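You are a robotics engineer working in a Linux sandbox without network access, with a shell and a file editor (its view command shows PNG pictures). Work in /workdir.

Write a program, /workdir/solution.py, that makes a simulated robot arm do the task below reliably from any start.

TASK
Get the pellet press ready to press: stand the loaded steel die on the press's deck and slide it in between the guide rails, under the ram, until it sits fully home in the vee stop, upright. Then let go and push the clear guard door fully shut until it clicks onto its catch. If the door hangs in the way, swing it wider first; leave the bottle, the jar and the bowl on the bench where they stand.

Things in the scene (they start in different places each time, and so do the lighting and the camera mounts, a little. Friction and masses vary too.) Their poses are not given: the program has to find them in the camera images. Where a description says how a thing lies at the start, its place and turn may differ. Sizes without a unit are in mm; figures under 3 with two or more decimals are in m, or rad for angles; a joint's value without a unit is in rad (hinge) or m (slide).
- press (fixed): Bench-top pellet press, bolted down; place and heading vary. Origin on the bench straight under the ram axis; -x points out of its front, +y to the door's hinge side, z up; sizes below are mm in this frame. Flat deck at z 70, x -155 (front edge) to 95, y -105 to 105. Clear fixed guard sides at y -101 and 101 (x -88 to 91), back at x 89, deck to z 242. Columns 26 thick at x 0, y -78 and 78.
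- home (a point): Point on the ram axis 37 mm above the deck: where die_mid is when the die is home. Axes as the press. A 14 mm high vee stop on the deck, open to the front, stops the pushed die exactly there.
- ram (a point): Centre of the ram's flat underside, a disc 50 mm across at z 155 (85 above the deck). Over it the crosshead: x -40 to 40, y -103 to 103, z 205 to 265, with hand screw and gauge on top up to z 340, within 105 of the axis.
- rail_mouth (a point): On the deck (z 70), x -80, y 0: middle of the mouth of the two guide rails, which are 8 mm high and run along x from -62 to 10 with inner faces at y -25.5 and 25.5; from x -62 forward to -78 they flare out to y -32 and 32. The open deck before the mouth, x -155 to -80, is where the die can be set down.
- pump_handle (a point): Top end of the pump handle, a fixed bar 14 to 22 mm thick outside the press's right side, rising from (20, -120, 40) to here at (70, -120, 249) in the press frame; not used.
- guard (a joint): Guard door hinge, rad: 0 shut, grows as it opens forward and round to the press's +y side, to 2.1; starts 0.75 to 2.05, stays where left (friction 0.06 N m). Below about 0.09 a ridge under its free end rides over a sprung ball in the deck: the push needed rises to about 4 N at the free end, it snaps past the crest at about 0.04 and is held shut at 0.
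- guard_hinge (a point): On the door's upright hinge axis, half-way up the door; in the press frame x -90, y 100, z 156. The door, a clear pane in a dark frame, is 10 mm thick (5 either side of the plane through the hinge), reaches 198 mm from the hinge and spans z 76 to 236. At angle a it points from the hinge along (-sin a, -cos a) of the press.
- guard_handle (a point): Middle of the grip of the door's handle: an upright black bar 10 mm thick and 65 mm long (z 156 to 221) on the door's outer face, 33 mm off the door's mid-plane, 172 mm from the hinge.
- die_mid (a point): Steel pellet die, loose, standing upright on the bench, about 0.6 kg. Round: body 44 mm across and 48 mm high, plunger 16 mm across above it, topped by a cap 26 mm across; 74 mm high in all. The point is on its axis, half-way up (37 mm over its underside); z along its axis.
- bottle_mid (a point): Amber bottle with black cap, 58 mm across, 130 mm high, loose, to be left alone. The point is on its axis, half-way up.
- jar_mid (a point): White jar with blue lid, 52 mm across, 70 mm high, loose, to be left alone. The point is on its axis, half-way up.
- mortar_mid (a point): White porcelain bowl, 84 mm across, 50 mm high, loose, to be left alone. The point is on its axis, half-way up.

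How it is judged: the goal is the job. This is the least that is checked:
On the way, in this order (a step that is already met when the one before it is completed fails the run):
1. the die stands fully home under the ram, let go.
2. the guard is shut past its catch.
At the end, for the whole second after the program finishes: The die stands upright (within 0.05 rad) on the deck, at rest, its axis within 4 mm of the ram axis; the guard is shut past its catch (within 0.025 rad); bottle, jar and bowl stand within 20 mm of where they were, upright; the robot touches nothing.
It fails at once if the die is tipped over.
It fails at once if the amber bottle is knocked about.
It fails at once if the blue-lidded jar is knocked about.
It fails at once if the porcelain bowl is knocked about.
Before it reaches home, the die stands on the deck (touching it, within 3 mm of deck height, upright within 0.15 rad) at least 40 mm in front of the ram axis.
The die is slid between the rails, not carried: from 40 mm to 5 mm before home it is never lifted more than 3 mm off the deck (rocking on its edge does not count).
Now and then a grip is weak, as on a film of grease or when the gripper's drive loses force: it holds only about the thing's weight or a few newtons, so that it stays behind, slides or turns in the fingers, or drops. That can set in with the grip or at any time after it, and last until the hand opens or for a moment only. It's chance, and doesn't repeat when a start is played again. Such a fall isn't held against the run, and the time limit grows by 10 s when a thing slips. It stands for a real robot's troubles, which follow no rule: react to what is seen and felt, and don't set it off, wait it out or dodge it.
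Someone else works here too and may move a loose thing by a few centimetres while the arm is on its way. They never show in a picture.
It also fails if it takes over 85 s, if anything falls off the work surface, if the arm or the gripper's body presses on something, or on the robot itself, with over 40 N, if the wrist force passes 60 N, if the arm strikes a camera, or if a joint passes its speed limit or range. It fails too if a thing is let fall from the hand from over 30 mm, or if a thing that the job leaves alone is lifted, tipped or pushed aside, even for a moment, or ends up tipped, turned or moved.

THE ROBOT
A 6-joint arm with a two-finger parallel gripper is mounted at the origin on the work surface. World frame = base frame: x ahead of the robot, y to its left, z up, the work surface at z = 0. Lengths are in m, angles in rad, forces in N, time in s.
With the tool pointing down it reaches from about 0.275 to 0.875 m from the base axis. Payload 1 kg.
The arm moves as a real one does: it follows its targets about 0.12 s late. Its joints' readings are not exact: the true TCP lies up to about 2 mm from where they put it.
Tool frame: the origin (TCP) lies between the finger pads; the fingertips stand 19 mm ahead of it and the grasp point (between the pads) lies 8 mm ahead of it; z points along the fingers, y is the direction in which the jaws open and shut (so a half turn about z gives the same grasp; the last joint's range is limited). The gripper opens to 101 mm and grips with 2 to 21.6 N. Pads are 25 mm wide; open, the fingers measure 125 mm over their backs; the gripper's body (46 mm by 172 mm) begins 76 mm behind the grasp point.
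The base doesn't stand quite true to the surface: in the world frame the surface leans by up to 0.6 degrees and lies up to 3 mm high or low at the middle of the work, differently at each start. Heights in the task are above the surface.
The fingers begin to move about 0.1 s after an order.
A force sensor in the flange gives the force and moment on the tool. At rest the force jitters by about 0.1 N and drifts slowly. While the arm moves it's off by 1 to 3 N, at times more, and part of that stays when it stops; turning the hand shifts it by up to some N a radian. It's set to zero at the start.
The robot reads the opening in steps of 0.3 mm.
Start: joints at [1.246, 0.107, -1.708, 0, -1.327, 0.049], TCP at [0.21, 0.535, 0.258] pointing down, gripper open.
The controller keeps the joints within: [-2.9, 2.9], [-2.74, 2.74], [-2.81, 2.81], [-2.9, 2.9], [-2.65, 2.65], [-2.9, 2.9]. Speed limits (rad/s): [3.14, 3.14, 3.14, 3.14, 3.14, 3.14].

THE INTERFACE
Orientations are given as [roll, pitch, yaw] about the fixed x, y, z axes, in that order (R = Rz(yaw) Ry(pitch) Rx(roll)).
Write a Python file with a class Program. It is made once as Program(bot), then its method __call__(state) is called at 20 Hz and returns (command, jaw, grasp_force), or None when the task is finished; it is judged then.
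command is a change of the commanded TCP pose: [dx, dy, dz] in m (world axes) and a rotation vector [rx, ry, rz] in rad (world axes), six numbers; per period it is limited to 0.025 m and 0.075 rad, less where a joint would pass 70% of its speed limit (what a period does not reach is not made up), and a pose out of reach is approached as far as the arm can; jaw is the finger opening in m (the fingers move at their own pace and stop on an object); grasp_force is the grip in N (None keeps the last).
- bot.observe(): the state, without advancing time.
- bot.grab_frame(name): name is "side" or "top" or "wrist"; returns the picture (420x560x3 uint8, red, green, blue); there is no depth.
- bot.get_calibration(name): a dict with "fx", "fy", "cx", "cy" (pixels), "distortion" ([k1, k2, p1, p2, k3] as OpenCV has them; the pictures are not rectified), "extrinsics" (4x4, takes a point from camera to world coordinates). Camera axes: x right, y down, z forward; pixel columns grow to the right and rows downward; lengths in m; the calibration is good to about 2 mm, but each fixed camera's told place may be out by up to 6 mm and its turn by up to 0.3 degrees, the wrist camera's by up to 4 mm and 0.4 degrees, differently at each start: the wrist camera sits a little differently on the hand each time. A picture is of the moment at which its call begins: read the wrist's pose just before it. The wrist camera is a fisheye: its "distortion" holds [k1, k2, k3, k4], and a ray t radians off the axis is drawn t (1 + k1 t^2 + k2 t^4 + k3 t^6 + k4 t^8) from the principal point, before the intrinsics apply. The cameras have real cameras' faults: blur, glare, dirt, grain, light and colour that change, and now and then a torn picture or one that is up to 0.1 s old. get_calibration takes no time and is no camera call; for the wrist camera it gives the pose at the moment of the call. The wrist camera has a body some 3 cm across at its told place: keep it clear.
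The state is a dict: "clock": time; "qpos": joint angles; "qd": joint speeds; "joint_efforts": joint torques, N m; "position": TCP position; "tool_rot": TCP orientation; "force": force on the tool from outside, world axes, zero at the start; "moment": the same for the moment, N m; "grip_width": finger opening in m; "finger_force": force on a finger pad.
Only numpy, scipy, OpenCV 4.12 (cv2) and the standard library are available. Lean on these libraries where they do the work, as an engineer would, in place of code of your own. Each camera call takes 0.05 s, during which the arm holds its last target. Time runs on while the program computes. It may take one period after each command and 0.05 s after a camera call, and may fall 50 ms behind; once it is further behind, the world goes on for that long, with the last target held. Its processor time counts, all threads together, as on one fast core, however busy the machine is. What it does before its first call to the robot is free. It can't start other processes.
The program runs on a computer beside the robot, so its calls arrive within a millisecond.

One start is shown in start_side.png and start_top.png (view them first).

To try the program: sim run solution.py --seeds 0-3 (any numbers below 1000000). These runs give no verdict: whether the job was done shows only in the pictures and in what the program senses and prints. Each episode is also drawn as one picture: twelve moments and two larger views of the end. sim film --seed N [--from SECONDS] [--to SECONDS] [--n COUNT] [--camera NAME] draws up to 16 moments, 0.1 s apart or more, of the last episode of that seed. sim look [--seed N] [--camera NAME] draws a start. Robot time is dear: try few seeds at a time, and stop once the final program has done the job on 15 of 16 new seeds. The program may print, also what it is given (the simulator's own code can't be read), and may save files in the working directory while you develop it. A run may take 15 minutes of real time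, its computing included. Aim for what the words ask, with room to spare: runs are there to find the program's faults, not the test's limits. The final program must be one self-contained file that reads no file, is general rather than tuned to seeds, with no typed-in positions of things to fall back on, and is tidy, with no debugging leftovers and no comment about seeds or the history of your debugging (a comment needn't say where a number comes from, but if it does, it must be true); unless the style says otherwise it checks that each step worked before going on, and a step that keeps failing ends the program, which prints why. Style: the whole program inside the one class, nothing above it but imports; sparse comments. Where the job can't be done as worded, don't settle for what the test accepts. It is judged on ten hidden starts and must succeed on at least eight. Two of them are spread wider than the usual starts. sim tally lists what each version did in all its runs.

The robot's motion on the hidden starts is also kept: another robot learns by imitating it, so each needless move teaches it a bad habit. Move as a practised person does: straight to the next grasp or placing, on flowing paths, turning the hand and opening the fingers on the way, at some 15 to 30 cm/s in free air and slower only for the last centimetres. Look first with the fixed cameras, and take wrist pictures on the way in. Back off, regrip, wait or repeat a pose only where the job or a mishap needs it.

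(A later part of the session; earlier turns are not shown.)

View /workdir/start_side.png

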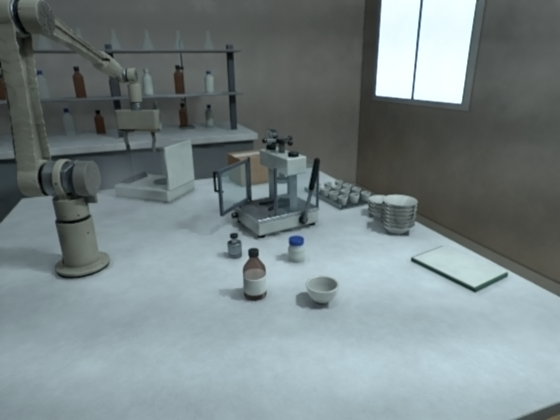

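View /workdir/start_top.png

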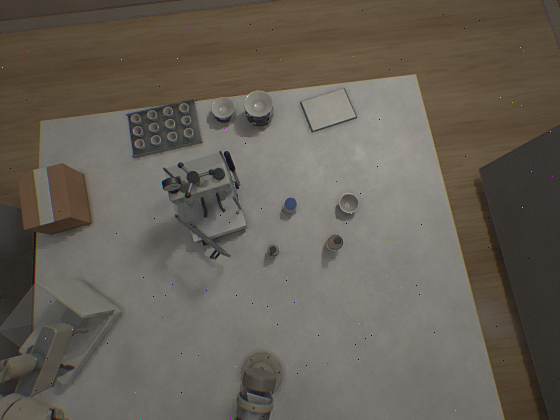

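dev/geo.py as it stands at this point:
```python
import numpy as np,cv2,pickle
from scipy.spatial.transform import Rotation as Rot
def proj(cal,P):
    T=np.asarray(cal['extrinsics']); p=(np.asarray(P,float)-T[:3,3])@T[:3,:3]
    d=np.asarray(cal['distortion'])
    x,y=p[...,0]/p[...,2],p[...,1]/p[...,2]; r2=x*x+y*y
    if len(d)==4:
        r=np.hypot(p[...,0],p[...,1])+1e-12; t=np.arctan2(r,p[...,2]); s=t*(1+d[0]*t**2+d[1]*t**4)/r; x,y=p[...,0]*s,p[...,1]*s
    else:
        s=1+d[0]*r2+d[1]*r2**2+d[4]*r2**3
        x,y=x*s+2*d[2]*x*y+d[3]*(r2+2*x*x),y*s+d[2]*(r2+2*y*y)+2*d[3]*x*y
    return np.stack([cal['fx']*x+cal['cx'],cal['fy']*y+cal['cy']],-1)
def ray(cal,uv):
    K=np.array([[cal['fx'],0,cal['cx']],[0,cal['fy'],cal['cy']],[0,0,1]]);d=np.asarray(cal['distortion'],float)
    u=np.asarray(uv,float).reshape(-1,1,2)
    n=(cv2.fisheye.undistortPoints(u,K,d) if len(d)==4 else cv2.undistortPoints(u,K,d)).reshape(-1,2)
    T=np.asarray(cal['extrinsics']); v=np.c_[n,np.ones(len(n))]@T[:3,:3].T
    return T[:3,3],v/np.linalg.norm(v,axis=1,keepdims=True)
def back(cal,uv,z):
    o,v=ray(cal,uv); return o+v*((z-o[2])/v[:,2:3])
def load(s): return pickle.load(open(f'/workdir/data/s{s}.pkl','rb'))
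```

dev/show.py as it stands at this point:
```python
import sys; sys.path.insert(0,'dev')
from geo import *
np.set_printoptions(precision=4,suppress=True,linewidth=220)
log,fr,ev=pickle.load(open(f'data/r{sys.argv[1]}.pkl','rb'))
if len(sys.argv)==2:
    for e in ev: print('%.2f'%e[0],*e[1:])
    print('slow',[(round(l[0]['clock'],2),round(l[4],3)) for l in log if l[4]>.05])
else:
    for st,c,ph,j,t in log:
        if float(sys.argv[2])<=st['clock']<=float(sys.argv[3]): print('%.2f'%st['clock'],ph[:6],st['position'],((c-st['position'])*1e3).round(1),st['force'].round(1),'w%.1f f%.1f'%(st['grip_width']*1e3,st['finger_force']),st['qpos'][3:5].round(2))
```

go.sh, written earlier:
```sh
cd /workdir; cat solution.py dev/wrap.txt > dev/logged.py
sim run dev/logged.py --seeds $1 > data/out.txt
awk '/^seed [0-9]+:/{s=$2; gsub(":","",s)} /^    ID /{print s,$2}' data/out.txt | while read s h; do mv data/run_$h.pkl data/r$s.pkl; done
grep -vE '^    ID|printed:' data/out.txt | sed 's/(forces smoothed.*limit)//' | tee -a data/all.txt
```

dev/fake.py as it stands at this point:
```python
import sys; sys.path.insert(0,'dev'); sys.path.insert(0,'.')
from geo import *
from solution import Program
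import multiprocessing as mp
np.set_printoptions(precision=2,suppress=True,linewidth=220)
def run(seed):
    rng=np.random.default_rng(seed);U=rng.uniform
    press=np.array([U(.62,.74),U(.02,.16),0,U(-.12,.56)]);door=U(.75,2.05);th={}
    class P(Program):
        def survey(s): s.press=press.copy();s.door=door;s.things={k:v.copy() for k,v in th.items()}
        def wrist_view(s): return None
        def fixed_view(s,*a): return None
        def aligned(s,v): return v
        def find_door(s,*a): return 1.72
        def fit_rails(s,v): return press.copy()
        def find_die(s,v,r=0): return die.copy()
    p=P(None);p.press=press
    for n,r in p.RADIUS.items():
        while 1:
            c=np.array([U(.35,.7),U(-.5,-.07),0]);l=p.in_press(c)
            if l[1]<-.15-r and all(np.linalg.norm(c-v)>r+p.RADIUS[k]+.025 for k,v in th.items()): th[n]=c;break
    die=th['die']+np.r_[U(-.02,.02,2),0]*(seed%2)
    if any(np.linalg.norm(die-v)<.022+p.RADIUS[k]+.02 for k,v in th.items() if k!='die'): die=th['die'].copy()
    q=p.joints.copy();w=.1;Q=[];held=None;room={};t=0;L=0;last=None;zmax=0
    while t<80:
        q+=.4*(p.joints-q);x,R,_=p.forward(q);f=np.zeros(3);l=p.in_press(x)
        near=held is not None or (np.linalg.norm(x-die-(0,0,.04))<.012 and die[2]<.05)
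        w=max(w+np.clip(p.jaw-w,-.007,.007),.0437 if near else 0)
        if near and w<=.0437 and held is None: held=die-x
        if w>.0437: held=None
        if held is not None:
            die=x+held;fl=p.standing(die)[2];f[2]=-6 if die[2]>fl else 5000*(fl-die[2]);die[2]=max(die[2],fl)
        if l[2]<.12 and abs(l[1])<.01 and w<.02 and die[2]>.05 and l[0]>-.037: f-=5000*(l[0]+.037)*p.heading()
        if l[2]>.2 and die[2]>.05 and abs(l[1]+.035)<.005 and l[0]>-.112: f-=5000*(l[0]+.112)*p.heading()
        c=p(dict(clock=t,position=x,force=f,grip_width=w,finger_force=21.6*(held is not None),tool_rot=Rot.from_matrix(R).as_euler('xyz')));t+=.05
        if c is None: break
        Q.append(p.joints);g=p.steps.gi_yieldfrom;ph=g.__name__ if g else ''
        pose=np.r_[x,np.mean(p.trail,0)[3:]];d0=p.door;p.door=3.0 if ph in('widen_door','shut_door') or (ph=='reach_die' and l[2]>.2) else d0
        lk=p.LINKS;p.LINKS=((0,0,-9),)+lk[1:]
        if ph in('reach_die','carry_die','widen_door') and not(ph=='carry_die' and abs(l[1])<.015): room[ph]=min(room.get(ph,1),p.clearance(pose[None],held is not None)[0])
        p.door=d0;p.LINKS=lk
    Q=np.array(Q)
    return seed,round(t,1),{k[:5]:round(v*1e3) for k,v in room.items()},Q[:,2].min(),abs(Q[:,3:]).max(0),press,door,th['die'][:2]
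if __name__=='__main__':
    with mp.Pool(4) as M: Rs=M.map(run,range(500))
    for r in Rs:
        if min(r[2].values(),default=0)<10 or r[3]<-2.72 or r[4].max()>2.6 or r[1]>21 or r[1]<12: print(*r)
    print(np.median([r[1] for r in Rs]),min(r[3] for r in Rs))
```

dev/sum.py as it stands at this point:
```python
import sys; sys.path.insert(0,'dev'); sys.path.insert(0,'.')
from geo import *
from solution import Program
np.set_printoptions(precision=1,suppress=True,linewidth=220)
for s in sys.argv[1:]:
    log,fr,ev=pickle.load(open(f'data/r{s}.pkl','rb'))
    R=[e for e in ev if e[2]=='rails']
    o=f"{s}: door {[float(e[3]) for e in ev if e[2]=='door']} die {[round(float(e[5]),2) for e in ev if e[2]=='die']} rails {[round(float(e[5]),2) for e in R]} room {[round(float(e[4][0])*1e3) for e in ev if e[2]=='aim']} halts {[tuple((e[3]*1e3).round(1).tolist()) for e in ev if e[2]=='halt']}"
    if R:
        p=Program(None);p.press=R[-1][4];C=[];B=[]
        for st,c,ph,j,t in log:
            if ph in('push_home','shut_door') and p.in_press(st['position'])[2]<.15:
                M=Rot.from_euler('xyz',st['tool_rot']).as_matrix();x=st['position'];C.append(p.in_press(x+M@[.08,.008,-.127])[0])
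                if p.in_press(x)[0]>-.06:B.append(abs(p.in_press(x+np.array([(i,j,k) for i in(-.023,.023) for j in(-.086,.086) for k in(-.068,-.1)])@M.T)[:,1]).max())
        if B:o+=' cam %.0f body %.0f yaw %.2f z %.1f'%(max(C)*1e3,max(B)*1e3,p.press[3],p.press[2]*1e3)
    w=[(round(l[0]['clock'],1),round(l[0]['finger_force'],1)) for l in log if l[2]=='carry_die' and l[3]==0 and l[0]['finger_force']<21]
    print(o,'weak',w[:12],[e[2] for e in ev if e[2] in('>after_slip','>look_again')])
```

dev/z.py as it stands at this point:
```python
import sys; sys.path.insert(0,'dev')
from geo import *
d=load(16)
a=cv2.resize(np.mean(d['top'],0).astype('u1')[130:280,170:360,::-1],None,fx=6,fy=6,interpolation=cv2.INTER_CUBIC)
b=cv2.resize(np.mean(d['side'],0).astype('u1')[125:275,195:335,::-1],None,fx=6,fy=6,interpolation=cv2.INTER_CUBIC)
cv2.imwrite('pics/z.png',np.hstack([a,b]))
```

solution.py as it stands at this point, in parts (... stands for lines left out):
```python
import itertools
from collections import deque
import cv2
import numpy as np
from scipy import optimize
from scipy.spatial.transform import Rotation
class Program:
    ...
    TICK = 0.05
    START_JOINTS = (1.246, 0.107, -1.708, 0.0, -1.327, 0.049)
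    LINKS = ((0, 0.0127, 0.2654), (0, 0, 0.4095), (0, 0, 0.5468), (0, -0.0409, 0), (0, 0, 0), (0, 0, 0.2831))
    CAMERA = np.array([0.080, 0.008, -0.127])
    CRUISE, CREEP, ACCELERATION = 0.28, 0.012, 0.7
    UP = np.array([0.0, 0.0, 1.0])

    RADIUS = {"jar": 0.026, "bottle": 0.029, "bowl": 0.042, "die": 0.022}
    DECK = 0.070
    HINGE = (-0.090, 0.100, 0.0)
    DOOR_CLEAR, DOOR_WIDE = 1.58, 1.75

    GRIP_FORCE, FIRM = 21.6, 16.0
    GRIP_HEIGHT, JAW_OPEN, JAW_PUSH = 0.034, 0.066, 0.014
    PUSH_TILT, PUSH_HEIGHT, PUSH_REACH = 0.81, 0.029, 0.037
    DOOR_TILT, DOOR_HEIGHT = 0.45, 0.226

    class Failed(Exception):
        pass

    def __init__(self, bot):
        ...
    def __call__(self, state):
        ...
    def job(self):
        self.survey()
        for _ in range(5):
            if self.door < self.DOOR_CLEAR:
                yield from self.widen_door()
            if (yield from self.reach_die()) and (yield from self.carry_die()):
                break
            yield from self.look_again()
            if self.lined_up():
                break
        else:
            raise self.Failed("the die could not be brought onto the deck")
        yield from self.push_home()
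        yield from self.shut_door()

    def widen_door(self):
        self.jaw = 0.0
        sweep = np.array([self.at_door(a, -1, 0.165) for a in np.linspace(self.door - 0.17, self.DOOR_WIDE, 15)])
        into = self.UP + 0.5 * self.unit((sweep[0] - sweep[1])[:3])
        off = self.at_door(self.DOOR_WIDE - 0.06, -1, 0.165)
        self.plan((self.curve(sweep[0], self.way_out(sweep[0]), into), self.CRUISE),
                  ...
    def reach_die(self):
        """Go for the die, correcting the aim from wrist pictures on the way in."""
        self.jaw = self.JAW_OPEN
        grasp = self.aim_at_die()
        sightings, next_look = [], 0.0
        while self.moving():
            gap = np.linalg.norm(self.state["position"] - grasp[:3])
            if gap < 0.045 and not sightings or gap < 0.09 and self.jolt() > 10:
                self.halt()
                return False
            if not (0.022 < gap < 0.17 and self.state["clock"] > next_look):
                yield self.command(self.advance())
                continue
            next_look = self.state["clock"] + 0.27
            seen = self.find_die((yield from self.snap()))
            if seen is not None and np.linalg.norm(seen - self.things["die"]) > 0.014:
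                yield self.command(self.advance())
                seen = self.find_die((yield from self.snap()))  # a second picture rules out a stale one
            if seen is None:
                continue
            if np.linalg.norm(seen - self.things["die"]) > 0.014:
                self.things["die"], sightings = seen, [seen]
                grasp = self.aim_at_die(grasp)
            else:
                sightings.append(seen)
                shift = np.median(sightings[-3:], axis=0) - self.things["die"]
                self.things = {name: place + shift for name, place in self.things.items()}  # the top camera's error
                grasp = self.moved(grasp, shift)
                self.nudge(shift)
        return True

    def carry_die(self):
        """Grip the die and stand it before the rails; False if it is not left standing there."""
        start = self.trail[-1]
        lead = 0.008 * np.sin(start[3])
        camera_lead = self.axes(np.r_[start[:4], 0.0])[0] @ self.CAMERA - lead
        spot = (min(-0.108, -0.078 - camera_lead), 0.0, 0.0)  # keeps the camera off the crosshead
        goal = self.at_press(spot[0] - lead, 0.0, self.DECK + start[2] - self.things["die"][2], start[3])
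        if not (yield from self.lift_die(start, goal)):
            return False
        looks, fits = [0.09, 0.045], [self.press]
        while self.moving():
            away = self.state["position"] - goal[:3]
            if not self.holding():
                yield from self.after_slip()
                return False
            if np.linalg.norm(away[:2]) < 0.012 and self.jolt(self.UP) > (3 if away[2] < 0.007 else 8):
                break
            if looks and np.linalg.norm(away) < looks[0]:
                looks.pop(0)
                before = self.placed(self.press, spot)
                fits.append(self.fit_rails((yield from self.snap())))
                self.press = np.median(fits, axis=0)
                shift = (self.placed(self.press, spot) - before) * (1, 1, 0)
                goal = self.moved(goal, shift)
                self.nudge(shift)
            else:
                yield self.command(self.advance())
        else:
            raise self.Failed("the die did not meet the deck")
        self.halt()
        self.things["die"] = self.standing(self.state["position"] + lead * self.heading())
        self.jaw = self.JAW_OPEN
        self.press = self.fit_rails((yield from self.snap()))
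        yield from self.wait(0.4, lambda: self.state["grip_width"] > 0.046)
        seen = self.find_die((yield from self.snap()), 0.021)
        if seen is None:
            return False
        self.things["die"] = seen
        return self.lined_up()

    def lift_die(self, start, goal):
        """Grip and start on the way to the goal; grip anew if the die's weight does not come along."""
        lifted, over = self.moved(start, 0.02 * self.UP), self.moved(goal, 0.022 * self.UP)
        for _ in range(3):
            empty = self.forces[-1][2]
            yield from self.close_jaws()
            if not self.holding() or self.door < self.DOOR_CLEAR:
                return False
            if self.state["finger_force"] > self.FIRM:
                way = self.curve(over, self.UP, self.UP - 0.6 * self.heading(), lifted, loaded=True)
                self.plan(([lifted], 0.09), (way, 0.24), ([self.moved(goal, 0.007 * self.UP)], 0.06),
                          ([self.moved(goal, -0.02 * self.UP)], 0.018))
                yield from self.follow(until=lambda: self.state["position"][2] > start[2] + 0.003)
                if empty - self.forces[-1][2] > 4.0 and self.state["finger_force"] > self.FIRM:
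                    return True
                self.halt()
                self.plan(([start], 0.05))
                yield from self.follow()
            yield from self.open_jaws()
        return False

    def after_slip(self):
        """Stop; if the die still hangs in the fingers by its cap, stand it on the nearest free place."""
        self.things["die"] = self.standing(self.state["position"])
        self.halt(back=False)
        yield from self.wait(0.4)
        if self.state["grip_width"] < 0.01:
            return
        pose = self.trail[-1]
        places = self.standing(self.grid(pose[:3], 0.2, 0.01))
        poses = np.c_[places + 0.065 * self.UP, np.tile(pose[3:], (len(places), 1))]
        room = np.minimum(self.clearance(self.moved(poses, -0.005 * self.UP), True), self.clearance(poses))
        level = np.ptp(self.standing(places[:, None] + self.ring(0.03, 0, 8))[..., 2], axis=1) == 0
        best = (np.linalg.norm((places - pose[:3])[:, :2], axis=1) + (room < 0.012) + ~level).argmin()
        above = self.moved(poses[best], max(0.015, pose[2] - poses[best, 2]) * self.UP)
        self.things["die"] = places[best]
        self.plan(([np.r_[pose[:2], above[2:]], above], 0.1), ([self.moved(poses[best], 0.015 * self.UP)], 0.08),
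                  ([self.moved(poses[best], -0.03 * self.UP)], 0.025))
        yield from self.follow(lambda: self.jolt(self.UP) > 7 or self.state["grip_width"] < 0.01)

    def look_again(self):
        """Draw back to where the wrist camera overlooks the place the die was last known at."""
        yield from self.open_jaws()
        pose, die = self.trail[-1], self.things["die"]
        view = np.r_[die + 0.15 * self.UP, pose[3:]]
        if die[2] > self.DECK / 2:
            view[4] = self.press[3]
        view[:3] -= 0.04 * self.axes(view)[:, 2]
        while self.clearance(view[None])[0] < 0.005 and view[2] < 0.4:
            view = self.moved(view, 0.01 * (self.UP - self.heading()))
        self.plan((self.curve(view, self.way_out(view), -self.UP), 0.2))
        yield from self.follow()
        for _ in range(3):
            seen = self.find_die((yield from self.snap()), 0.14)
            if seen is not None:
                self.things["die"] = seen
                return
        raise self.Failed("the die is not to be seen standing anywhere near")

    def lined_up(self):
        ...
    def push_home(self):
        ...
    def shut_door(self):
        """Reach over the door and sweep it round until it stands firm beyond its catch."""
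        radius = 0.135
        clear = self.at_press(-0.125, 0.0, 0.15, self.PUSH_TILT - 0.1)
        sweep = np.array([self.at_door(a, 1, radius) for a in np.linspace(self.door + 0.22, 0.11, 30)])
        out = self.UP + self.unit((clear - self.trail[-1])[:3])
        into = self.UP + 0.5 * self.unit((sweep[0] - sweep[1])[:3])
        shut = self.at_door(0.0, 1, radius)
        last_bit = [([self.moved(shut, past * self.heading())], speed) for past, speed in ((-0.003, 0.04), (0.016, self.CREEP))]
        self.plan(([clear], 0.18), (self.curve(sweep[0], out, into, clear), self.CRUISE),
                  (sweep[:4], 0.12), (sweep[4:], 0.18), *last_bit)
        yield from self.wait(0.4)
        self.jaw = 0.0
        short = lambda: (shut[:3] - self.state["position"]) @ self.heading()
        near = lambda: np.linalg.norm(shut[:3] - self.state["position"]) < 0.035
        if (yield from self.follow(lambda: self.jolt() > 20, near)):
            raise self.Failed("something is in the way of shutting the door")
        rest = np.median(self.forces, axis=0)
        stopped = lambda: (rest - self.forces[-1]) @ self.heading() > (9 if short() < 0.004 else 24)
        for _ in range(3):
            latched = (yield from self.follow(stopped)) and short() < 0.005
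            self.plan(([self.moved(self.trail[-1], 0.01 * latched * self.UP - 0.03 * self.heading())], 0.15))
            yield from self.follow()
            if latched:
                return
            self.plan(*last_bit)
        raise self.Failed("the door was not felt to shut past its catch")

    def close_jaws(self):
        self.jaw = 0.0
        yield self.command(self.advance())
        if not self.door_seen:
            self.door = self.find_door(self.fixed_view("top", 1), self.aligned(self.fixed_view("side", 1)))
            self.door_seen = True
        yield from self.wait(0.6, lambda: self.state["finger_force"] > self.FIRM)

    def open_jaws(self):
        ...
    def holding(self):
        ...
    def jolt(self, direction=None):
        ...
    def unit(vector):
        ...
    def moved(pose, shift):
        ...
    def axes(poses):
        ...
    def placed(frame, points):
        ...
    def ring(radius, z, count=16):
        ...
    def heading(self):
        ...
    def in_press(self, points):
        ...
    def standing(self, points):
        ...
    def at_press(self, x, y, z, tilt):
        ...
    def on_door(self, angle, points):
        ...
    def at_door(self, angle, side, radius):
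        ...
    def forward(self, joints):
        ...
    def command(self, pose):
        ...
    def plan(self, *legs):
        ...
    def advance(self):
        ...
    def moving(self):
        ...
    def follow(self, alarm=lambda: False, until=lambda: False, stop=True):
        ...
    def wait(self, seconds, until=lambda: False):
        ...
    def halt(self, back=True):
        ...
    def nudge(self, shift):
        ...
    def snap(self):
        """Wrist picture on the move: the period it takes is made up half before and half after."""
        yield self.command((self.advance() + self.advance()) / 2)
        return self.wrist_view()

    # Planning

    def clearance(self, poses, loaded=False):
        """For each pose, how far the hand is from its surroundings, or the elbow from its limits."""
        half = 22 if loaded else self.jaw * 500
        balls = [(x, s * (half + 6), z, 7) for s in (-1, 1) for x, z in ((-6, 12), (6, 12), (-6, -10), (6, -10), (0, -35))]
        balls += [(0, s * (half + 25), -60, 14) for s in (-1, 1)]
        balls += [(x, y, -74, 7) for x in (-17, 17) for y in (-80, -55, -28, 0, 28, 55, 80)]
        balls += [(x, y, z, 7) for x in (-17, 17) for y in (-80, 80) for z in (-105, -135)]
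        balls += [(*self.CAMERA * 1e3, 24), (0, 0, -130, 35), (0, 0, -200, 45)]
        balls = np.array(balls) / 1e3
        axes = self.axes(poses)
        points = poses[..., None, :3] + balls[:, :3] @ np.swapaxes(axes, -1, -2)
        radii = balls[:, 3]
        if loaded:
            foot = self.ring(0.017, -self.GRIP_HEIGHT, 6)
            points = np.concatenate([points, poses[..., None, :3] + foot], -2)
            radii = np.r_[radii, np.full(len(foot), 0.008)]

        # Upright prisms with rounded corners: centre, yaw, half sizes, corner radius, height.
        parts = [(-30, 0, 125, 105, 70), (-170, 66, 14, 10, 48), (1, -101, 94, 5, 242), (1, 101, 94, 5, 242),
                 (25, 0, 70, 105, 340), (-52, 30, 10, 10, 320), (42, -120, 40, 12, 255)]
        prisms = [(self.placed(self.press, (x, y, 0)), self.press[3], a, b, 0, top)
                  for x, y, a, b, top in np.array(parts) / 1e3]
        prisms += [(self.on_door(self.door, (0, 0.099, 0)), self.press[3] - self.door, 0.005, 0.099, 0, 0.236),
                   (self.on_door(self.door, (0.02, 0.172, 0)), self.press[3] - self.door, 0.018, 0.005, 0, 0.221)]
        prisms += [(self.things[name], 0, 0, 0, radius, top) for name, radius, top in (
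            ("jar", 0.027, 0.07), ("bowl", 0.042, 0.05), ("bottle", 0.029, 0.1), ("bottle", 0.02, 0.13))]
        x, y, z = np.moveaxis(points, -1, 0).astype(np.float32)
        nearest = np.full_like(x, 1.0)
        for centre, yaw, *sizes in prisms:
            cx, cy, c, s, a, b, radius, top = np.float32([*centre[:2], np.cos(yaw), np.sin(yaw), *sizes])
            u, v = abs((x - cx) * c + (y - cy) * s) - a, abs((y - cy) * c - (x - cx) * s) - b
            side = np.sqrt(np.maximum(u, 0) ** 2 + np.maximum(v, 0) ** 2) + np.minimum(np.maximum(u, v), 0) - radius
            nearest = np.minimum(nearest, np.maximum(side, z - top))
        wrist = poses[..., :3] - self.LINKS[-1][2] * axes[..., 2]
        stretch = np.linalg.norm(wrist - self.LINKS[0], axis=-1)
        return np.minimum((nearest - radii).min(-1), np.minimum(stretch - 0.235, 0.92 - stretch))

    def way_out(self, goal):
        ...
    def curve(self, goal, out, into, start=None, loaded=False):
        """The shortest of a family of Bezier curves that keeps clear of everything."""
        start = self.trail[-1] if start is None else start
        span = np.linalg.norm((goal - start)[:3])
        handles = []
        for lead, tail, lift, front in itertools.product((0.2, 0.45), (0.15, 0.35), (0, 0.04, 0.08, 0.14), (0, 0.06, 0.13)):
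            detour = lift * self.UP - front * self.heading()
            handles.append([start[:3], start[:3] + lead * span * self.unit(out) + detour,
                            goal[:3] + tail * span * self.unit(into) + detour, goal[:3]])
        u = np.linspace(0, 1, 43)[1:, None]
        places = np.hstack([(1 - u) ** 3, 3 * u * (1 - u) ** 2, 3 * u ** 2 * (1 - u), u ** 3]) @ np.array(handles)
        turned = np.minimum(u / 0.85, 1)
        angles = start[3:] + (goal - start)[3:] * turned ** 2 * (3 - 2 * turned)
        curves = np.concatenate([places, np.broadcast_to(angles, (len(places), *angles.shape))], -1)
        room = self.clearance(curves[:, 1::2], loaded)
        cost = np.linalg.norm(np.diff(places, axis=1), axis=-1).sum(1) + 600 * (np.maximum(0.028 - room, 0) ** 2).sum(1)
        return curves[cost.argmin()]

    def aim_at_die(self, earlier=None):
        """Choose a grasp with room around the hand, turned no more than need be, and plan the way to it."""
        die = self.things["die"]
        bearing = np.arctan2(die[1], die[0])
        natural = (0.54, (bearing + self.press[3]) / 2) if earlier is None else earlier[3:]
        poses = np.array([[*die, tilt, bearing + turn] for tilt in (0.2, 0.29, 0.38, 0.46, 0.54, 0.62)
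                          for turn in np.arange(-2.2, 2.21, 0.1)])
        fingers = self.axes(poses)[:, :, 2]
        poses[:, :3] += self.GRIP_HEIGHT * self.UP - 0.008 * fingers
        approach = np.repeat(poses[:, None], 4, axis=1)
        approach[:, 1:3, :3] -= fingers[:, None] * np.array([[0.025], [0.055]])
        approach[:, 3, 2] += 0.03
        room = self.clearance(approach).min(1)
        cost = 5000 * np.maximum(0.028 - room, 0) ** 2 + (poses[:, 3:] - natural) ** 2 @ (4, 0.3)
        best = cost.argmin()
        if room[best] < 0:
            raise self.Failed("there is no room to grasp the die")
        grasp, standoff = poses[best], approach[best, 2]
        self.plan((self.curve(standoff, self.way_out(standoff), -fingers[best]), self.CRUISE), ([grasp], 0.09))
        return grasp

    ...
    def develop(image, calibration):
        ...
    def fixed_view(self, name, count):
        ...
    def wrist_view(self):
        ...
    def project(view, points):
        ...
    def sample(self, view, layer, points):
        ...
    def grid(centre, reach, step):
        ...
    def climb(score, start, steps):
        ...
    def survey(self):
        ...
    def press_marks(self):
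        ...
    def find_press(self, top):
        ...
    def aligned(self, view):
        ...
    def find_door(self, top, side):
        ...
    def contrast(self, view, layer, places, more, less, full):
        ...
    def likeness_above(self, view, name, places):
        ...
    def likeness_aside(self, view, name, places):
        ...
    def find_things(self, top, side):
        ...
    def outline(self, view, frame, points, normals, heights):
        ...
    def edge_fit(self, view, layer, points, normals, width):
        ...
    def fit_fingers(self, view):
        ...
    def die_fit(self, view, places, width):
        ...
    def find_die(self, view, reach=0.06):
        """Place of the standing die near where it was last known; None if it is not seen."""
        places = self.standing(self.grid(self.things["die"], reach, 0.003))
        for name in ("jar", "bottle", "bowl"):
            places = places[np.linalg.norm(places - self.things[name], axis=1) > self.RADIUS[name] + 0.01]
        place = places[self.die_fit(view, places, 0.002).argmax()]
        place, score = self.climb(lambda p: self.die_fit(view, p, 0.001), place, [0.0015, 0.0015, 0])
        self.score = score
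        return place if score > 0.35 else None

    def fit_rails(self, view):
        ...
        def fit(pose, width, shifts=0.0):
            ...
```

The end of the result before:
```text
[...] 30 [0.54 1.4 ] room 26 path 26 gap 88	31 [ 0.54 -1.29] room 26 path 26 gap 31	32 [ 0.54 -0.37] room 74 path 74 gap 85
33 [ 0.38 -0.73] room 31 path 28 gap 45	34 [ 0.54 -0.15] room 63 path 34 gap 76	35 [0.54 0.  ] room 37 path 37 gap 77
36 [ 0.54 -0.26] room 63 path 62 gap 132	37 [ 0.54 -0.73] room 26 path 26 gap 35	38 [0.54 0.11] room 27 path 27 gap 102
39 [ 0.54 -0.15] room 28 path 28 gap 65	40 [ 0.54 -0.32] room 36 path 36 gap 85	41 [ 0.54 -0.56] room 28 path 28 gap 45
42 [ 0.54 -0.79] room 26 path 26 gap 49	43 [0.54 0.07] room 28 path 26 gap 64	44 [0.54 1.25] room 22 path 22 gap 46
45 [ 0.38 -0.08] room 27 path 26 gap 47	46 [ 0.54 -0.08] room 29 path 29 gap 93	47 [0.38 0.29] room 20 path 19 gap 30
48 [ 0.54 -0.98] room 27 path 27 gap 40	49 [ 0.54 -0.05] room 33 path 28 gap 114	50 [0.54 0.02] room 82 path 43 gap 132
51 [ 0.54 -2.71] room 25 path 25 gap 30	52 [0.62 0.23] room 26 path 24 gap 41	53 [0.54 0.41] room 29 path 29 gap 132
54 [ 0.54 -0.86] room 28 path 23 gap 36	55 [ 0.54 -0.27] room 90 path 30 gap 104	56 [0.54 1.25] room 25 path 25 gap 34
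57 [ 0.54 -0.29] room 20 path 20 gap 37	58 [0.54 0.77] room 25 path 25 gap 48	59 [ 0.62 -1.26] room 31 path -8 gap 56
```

```bash
cd /workdir; sed -i 's/(0, 0, -200, 45)\]/(0, 0, -200, 45), (0, 0, -283, 65)]/' solution.py
sed -i 's/lk=p.LINKS;p.LINKS=((0,0,-9),)+lk\[1:\]/lk=p.LINKS/' dev/fake.py
OMP_NUM_THREADS=1 OPENBLAS_NUM_THREADS=1 python3 dev/fake.py | tail -30
```

```text
175 19.2 {'widen': 73, 'reach': 23, 'carry': 4} -2.40951581689682 [1.62 1.35 1.83] [ 0.69  0.09  0.   -0.07] 0.8062213985734432 [ 0.68 -0.23]
235 20.0 {'widen': 86, 'reach': 15, 'carry': 9} -2.416610402128612 [1.52 1.35 1.64] [ 0.68  0.03  0.   -0.07] 0.8801087746924983 [ 0.7  -0.42]
290 18.9 {'widen': 90, 'reach': 9, 'carry': 9} -2.4657060097742267 [0.25 1.33 0.59] [0.67 0.05 0.   0.11] 0.9186254898858051 [ 0.61 -0.32]
454 21.3 {'widen': 94, 'reach': 23, 'carry': 19} -2.5557114872919033 [1.27 1.57 2.25] [0.63 0.09 0.   0.07] 0.9368280354059624 [ 0.68 -0.43]
483 17.8 {'widen': 98, 'reach': 19, 'carry': 1} -2.5537040448661124 [0.82 1.45 2.2 ] [0.63 0.06 0.   0.2 ] 1.3806678490363202 [ 0.68 -0.11]
17.4 -2.687212244334339
```

```bash
cd /workdir; for s in 51 18 30 47 59; do bash dev/go.sh $s | grep -v -E '^. run'; done; python3 dev/sum.py 51 18 30 47 59
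```

```text
seed 51: ran (20.92 s, 0.22 s of it while the program computed)
  peaks : {'wrist_N': 14.08, 'joint_speed': 0.47}
seed 51 drawn, picture: /workdir/pics/film_83_51.png
seed 18: ran (19.65 s, 0.25 s of it while the program computed)
  peaks : {'wrist_N': 15.05, 'joint_speed': 0.57}; upsets: ['die was moved 35 mm at 4.0 s']
seed 18 drawn, picture: /workdir/pics/film_84_18.png
seed 30: ran (18.18 s, 0.28 s of it while the program computed)
  peaks : {'wrist_N': 14.84, 'joint_speed': 0.64}
seed 30 drawn, picture: /workdir/pics/film_85_30.png
seed 47: ran (18.8 s, 0.25 s of it while the program computed)
  peaks : {'wrist_N': 13.26, 'joint_speed': 0.56}
seed 47 drawn, picture: /workdir/pics/film_86_47.png
seed 59: ran (20.77 s, 0.23 s of it while the program computed)
  peaks : {'wrist_N': 14.13, 'joint_speed': 0.55}; upsets: ['die was moved 15 mm at 5.8 s']
seed 59 drawn, picture: /workdir/pics/film_87_59.png
51: door [1.77] die [0.59, 0.79, 0.82, 0.81, 0.41] rails [0.5, 0.61, 0.73] room [25] halts [(-109.5, 0.3, 105.5), (-37.2, -0.4, 98.5), (-112.3, -35.1, 226.4)] cam -70 body 88 yaw 0.11 z 3.2 weak [] []
18: door [1.98] die [0.76, 0.83, 0.84, 0.78, 0.72, 0.55] rails [0.56, 0.6, 0.52] room [24, 35] halts [(-116.5, 0.5, 104.7), (-37.5, -0.3, 98.0), (-112.8, -35.0, 226.1)] cam -66 body 87 yaw 0.05 z 7.4 weak [] []
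30: door [1.76] die [0.57, 0.79, 0.8, 0.82, 0.52] rails [0.83, 0.91, 0.97] room [26] halts [(-108.8, -0.6, 107.9), (-37.3, -0.1, 98.5), (-112.7, -35.3, 226.4)] cam -71 body 87 yaw 0.28 z 2.5 weak [(5.2, 17.2)] []
47: door [2.0] die [0.68, 0.7, 0.62, 0.59, 0.47] rails [0.79, 0.77, 0.92] room [20] halts [(-110.9, 0.2, 109.9), (-37.0, 0.2, 98.2), (-111.5, -35.2, 226.0)] cam -65 body 87 yaw 0.06 z 1.1 weak [(5.3, 16.4)] []
59: door [0.97, 1.69] die [0.54, 0.61, 0.74, 0.76, 0.6] rails [1.0, 1.04, 1.07] room [31] halts [(-110.1, 0.2, 105.4), (-37.1, -0.2, 98.7), (-111.9, -35.2, 226.4)] cam -71 body 87 yaw 0.18 z 3.0 weak [] []
```

View /workdir/pics/film_83_51.png

```bash
cd /workdir; cat > dev/plot.py <<'E'
import sys; sys.path.insert(0,'dev')
from geo import *
rows=[]
for s in sys.argv[1:]:
    log,fr,ev=pickle.load(open(f'data/r{s}.pkl','rb'))
    t=np.array([l[0]['clock'] for l in log]);P=np.array([l[0]['position'] for l in log]);v=np.linalg.norm(np.diff(P,axis=0),axis=1)/np.diff(t)
    im=np.full((400,1900,3),255,'u1')
    pl=lambda x,y,c:cv2.polylines(im,[np.int32(np.c_[x,y])],False,c,1,cv2.LINE_AA)
    for y in(.1,.2,.3): cv2.line(im,(0,int(390-y*1000)),(1400,int(390-y*1000)),(220,220,220))
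    pl(t[1:]*68,390-v*1000,(0,0,200));pl(t*68,390-P[:,2]*1000,(200,0,0));pl(t*68,390-np.array([l[0]['grip_width'] for l in log])*1000,(0,150,0))
    pl(1600-P[:,1]*500+100,480-P[:,0]*650,(0,0,0))
    for e in ev:
        if e[2][0]=='>': cv2.putText(im,e[2][1:6],(int(e[0]*68),15),0,.45,(0,0,0))
    rows.append(im)
cv2.imwrite('pics/z.png',np.vstack(rows))
E
python3 dev/plot.py 59 18 51 47
```

View /workdir/pics/z.png

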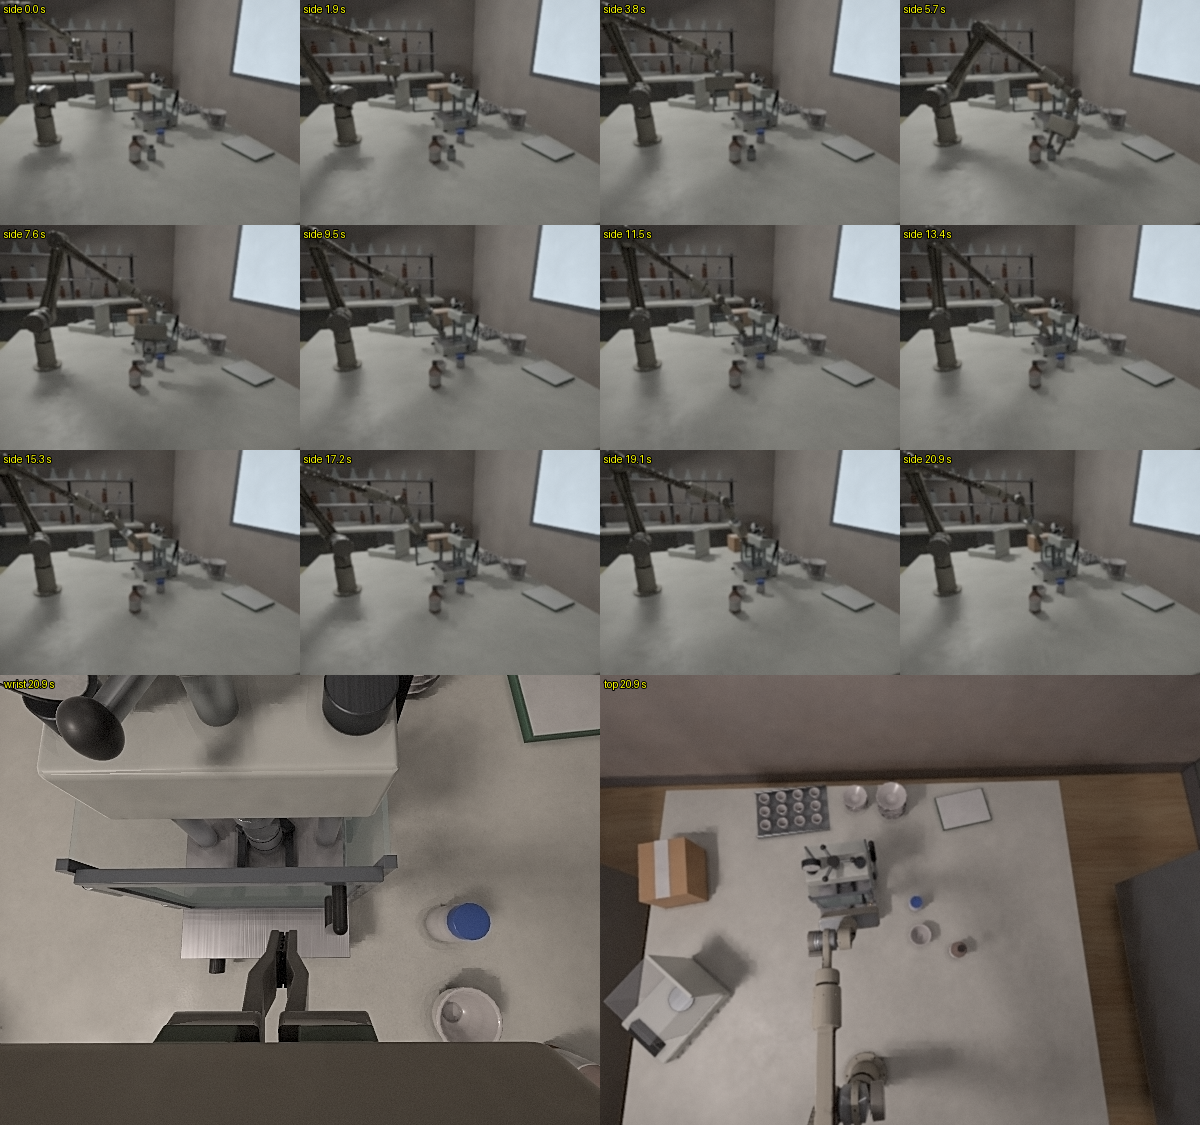

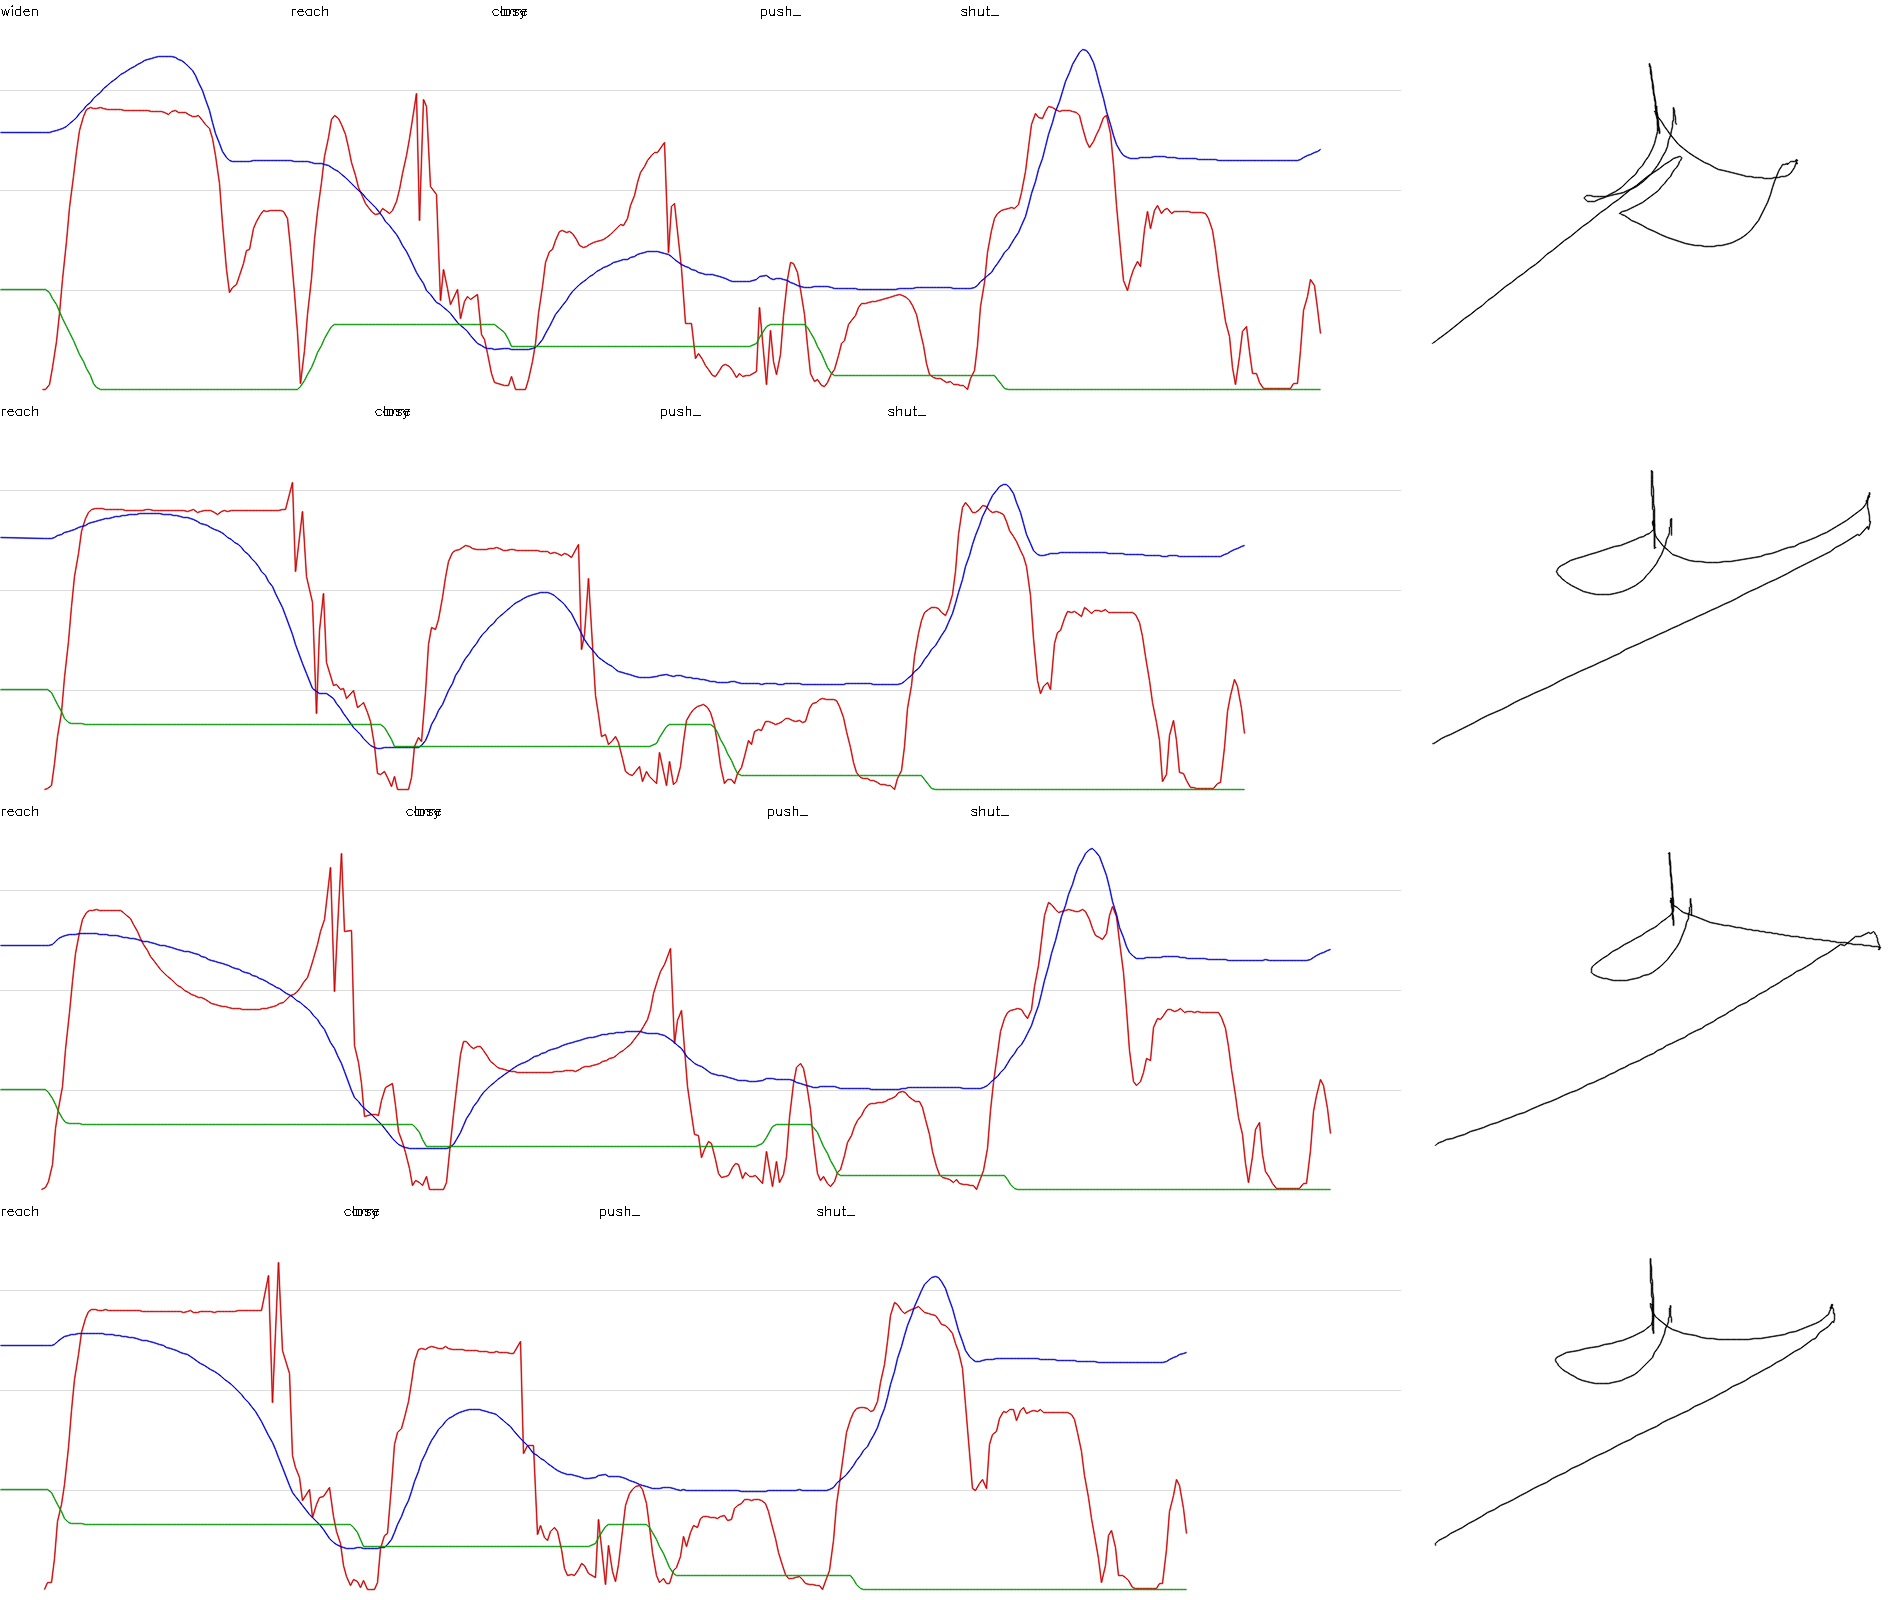

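```bash
cd /workdir; python3 - <<'E'
s=open('solution.py').read()
a=s.index("    def lift_die(");b=s.index("    def look_again(")
s=s[:a]+'''    def lift_die(self, start, goal):
        """Grip and start on the way to the goal; grip anew if the die's weight does not come along."""
        lifted, over = self.moved(start, 0.02 * self.UP), self.moved(goal, 0.022 * self.UP)
        for _ in range(3):
            empty = self.forces[-1][2]
            yield from self.close_jaws()
            if not self.holding() or self.door < self.DOOR_CLEAR:
                return False
            if self.firm():
                way = self.curve(over, self.UP, self.UP - 0.6 * self.heading(), lifted, loaded=True)
                self.plan(([lifted], 0.09), (way[:-8], 0.24), (way[-8:], 0.15),
                          ([self.moved(goal, 0.007 * self.UP)], 0.06), ([self.moved(goal, -0.02 * self.UP)], 0.018))
                yield from self.follow(until=lambda: self.state["position"][2] > start[2] + 0.003)
                if empty - self.forces[-1][2] > 3.5 and self.firm():
                    return True
                self.halt()
                self.plan(([start], 0.05))
                yield from self.follow(lambda: self.jolt(self.UP) > 12)
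            yield from self.open_jaws()
            self.plan(([start], 0.05))
            yield from self.follow(stop=False)
        return False

    def after_slip(self):
        """Stop; if the die still hangs in the fingers, by its body or its cap, stand it on the nearest free place."""
        self.things["die"] = self.standing(self.state["position"])
        self.halt(back=False)
        dropped = lambda: self.state["grip_width"] < 0.012
        if not self.holding():
            yield from self.wait(0.25)
        if dropped():
            return
        pose = self.trail[-1]
        places = self.standing(self.grid(pose[:3], 0.18, 0.012))
        poses = np.c_[places + 0.042 * self.UP, np.tile(pose[3:], (len(places), 1))]
        free = self.clearance(poses, jaw=self.JAW_OPEN) > 0.01
        free &= np.ptp(self.standing(places[:, None] + self.ring(0.028, 0, 8))[..., 2], axis=1) == 0
        free &= (places[:, 2] < self.DECK / 2) | (self.in_press(places)[:, 0] < -0.1)
        for name in ("jar", "bottle", "bowl"):
            free &= np.linalg.norm(places - self.things[name], axis=1) > self.RADIUS[name] + 0.05
        low = poses[(np.linalg.norm((places - pose[:3])[:, :2], axis=1) + ~free).argmin()]
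        over = self.moved(low, (0.012 if self.holding() else 0.035) * self.UP)
        self.plan((self.curve(over, (over - pose)[:3], self.UP, loaded=True), 0.15),
                  ([self.moved(low, -0.01 * self.UP)], 0.03))
        yield from self.follow(lambda: self.jolt(self.UP) > 7 or dropped())
        self.things["die"] = self.standing(self.state["position"])

'''+s[b:]
s=s.replace('''            if not self.holding():
                yield from self.after_slip()''','''            if not self.holding() or not self.firm() and np.linalg.norm(away) > 0.06:
                yield from self.after_slip()''')
s=s.replace('''lambda: self.state["finger_force"] > self.FIRM)''','self.firm)').replace('''    def jolt(''','''    def firm(self):
        return self.state["finger_force"] > 0.92 * self.GRIP_FORCE

    def jolt(''').replace("    GRIP_FORCE, FIRM = 21.6, 16.0\n    GRIP_HEIGHT, JAW_OPEN, JAW_PUSH = 0.034, 0.066, 0.014","    GRIP_FORCE, GRIP_HEIGHT, JAW_OPEN, JAW_PUSH = 21.6, 0.034, 0.066, 0.014")
s=s.replace("def clearance(self, poses, loaded=False):","def clearance(self, poses, loaded=False, jaw=None):").replace("half = 22 if loaded else self.jaw * 500","half = 22 if loaded else 500 * (jaw or self.jaw)")
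s=s.replace("looks, fits = [0.09, 0.045]","looks, fits = [0.07, 0.035]").replace("0.022 < gap < 0.17","0.022 < gap < 0.135")
s=s.replace('''        self.plan((self.curve(standoff, self.way_out(standoff), -fingers[best]), self.CRUISE), ([grasp], 0.09))''','''        way = self.curve(standoff, self.way_out(standoff), -fingers[best])
        close = np.linalg.norm((way - grasp)[:, :3], axis=1) < 0.13
        self.plan((way[~close], self.CRUISE), (way[close], 0.17), ([grasp], 0.09))''')
s=s.replace("itertools.product((0.2, 0.45), (0.15, 0.35), (0, 0.04, 0.08, 0.14), (0, 0.06, 0.13))","itertools.product((0.2, 0.45), (0.12, 0.22, 0.35), (0, 0.03, 0.06, 0.1, 0.15), (0, 0.06, 0.13))")
s=s.replace("(9 if short() < 0.004 else 24)","(7 if short() < 0.0035 else 24)")
s=s.replace("return place if score > 0.35 else None","expected = np.linalg.norm(place - self.things[\"die\"]) < 0.005\n        return place if score > (0.25 if expected else 0.35) else None")
open('solution.py','w').write(s)
w=open('dev/wrap.txt').read()
w=w.replace("            if s.jaw > 0: s.inj_done = True","            if s.jaw > 0: s.inj_done = True").replace("        if INJ and c is not None","        if INJ and len(INJ) > 3 and eval(INJ[3]) and getattr(s, 't_inj', None) is not None: s.inj_done = True\n        if INJ and c is not None")
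open('dev/wrap.txt','w').write(w)
E
grep -n "way\[~close\]" solution.py
python3 - <<'E'
import pickle,glob,numpy as np
W=[];J={}
for f in glob.glob('/workdir/data/r[0-9]*.pkl'):
    log,fr,ev=pickle.load(open(f,'rb'))
    if any(e[2]=='INJECT' for e in ev): continue
    F=np.array([l[0]['force'] for l in log]);ph=[l[2] for l in log]
    if 'close_jaws' in ph:
        i=ph.index('close_jaws');z=log[i][1][2];k=next(k for k in range(i,len(log)) if log[k][0]['position'][2]>z+.003);W.append(F[i,2]-F[k,2])
    for k in range(9,len(log)):
        if ph[k] in('widen_door','reach_die'): J[ph[k]]=max(J.get(ph[k],0),np.linalg.norm(F[k]-np.median(F[k-8:k-4],0)))
print(np.sort(W).round(1),J)
E
f(){ grep -v -E 'drawn|^. run'; }
bash dev/go.sh 6 "(\"s.in_press(st['position'])[2]>.11 and s.holding()\",3.6,99)" | f; python3 dev/show.py 6 | sed -n '10,40p' | cut -c1-150
bash dev/go.sh 10 "(\"s.phase=='carry_die' and st['position'][2]>.046 and s.holding()\",2,99,\"st['grip_width']<.04\")" | f; python3 dev/show.py 10 | sed -n '14,50p'| cut -c1-150
```

```text
533:        self.plan((way[~close], self.CRUISE), (way[close], 0.17), ([grasp], 0.09))
[5.7 6.3 6.5 6.6 6.8 7.  7.4 7.4 7.9 7.9 8.5 8.8 9.1 9.1 9.2 9.4] {'reach_die': np.float64(8.220933014570631), 'widen_door': np.float64(4.018101503802468)}
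seed 6: ran (23.75 s, 0.3 s of it while the program computed)
  peaks : {'wrist_N': 12.81, 'joint_speed': 0.36}
5.05 9 >close_jaws
5.40 9 curve [0.031 0.031 0.032 0.038 0.051 0.04  0.033 0.032 0.043 0.033]
6.25 9 INJECT [-0.1788 -0.2759  0.1115]
6.30 9 >after_slip
6.30 9 halt [-0.1774 -0.2652  0.1168] [ 1.8566 -5.1305 -4.0409]
6.30 9 curve [0.036 0.036 0.036 0.036 0.036 0.036 0.036 0.036 0.036 0.036]
7.70 9 halt [-0.17   -0.2424  0.0421] [ 0.744  -3.441   4.0537]
7.70 9 >look_again
7.90 9 curve [0.05  0.057 0.061 0.064 0.073 0.081 0.089 0.089 0.089 0.093]
9.10 10 die [ 0.5513 -0.1996  0.    ] [ 0.556  -0.2021  0.    ] 0.7206640340038575
9.10 10 >reach_die
9.10 10 curve [0.096 0.093 0.09  0.09  0.083 0.075 0.069 0.069 0.068 0.067]
9.10 10 aim [ 0.5519 -0.2019  0.0409  0.54   -0.0486] [0.0386]
9.75 11 die [ 0.556  -0.2021  0.    ] [ 0.5565 -0.2013  0.    ] 0.7351273231001364
10.05 12 die [ 0.5565 -0.2013  0.    ] [ 0.5558 -0.2008  0.    ] 0.8225327511933053
10.35 13 die [ 0.5561 -0.201   0.    ] [ 0.5556 -0.2008  0.    ] 0.8464487843448296
10.80 13 >carry_die
10.80 13 >close_jaws
11.15 13 curve [0.031 0.037 0.049 0.045 0.041 0.031 0.031 0.033 0.041 0.031]
12.80 14 rails [0.6803 0.0669 0.     0.1607] [0.6735 0.068  0.0064 0.1919] 0.6776425242424011
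13.05 15 rails [0.6769 0.0674 0.0032 0.1763] [0.6745 0.0685 0.0075 0.185 ] 0.7614534497261047
13.80 15 halt [-0.1113  0.0001  0.1056] [-0.7885 -3.1506  1.1498]
13.85 16 rails [0.6745 0.068  0.0064 0.185 ] [0.6749 0.0686 0.0063 0.1845] 0.7962549924850464
14.00 17 die [0.5691 0.0483 0.0764] [0.5699 0.0482 0.0763] 0.6510726225872835
14.00 17 >push_home
17.05 17 halt [-0.0366 -0.0005  0.0985] [-7.8068 -6.2691  8.1839]
17.05 17 >shut_door
17.05 17 curve [0.036 0.039 0.05  0.032 0.036 0.045 0.047 0.04  0.025 0.026]
21.85 17 halt [-0.1113 -0.0356  0.2264] [-6.3954 -4.272   8.112 ]
slow [(0.0, 0.465), (3.95, 0.058), (4.25, 0.051), (9.1, 0.259), (12.8, 0.055)]
seed 10: ran (23.23 s, 0.33 s of it while the program computed)
  peaks : {'wrist_N': 15.12, 'joint_speed': 0.49}
6.81 11 curve [0.038 0.046 0.056 0.041 0.042 0.028 0.028 0.033 0.034 0.019]
7.21 11 INJECT [-0.1712 -0.2326  0.0476]
7.26 11 >after_slip
7.26 11 halt [-0.1683 -0.2343  0.0559] [ 1.9187  0.8757 -5.5104]
7.26 11 curve [0.038 0.038 0.038 0.038 0.036 0.034 0.034 0.034 0.034 0.034]
7.46 11 halt [-0.1589 -0.2378  0.0797] [2.4927 3.7021 4.6999]
7.46 11 >look_again
7.81 11 curve [0.044 0.05  0.056 0.07  0.081 0.089 0.09  0.09  0.093 0.093]
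8.81 12 die [ 0.5593 -0.1919  0.    ] [ 0.5548 -0.1941  0.    ] 0.7858896080870181
8.81 12 >reach_die
8.81 12 curve [0.096 0.095 0.093 0.095 0.083 0.069 0.054 0.041 0.029 0.028]
8.81 12 aim [ 0.5508 -0.1952  0.0409  0.54    0.2635] [0.0285]
9.48 13 die [ 0.5548 -0.1941  0.    ] [ 0.5545 -0.1934  0.    ] 0.8221309418933322
9.78 14 die [ 0.5545 -0.1934  0.    ] [ 0.5549 -0.1923  0.    ] 0.767104516675075
10.08 15 die [ 0.5547 -0.1928  0.    ] [ 0.5551 -0.1916  0.    ] 0.6086974422921831
10.58 15 >carry_die
10.58 15 >close_jaws
10.93 15 curve [0.034 0.042 0.055 0.042 0.043 0.03  0.029 0.033 0.034 0.019]
12.58 16 rails [0.7042 0.0548 0.     0.0581] [0.6949 0.0574 0.0065 0.0925] 0.7802866697311401
12.78 17 rails [0.6995 0.0561 0.0033 0.0753] [0.6975 0.0582 0.0037 0.0807] 0.8067646622657776
13.53 17 halt [-0.1112  0.0002  0.1088] [ 0.9548  2.4514 -3.9672]
13.58 18 rails [0.6975 0.0574 0.0037 0.0807] [0.696  0.058  0.0056 0.0846] 0.9049428105354309
13.73 19 die [0.5908 0.049  0.0737] [0.5963 0.0498 0.0756] 0.5619638183697436
13.73 19 >push_home
16.68 19 halt [-0.0366 -0.0008  0.0985] [-9.8043  0.2421  6.5228]
16.68 19 >shut_door
16.68 19 curve [0.018 0.038 0.055 0.041 0.059 0.069 0.069 0.059 0.038 0.024]
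21.33 19 halt [-0.1115 -0.0352  0.2264] [-6.3243  0.5691  5.0856]
slow [(0.0, 0.448), (5.66, 0.054), (5.96, 0.055), (8.81, 0.25), (12.58, 0.054)]
```

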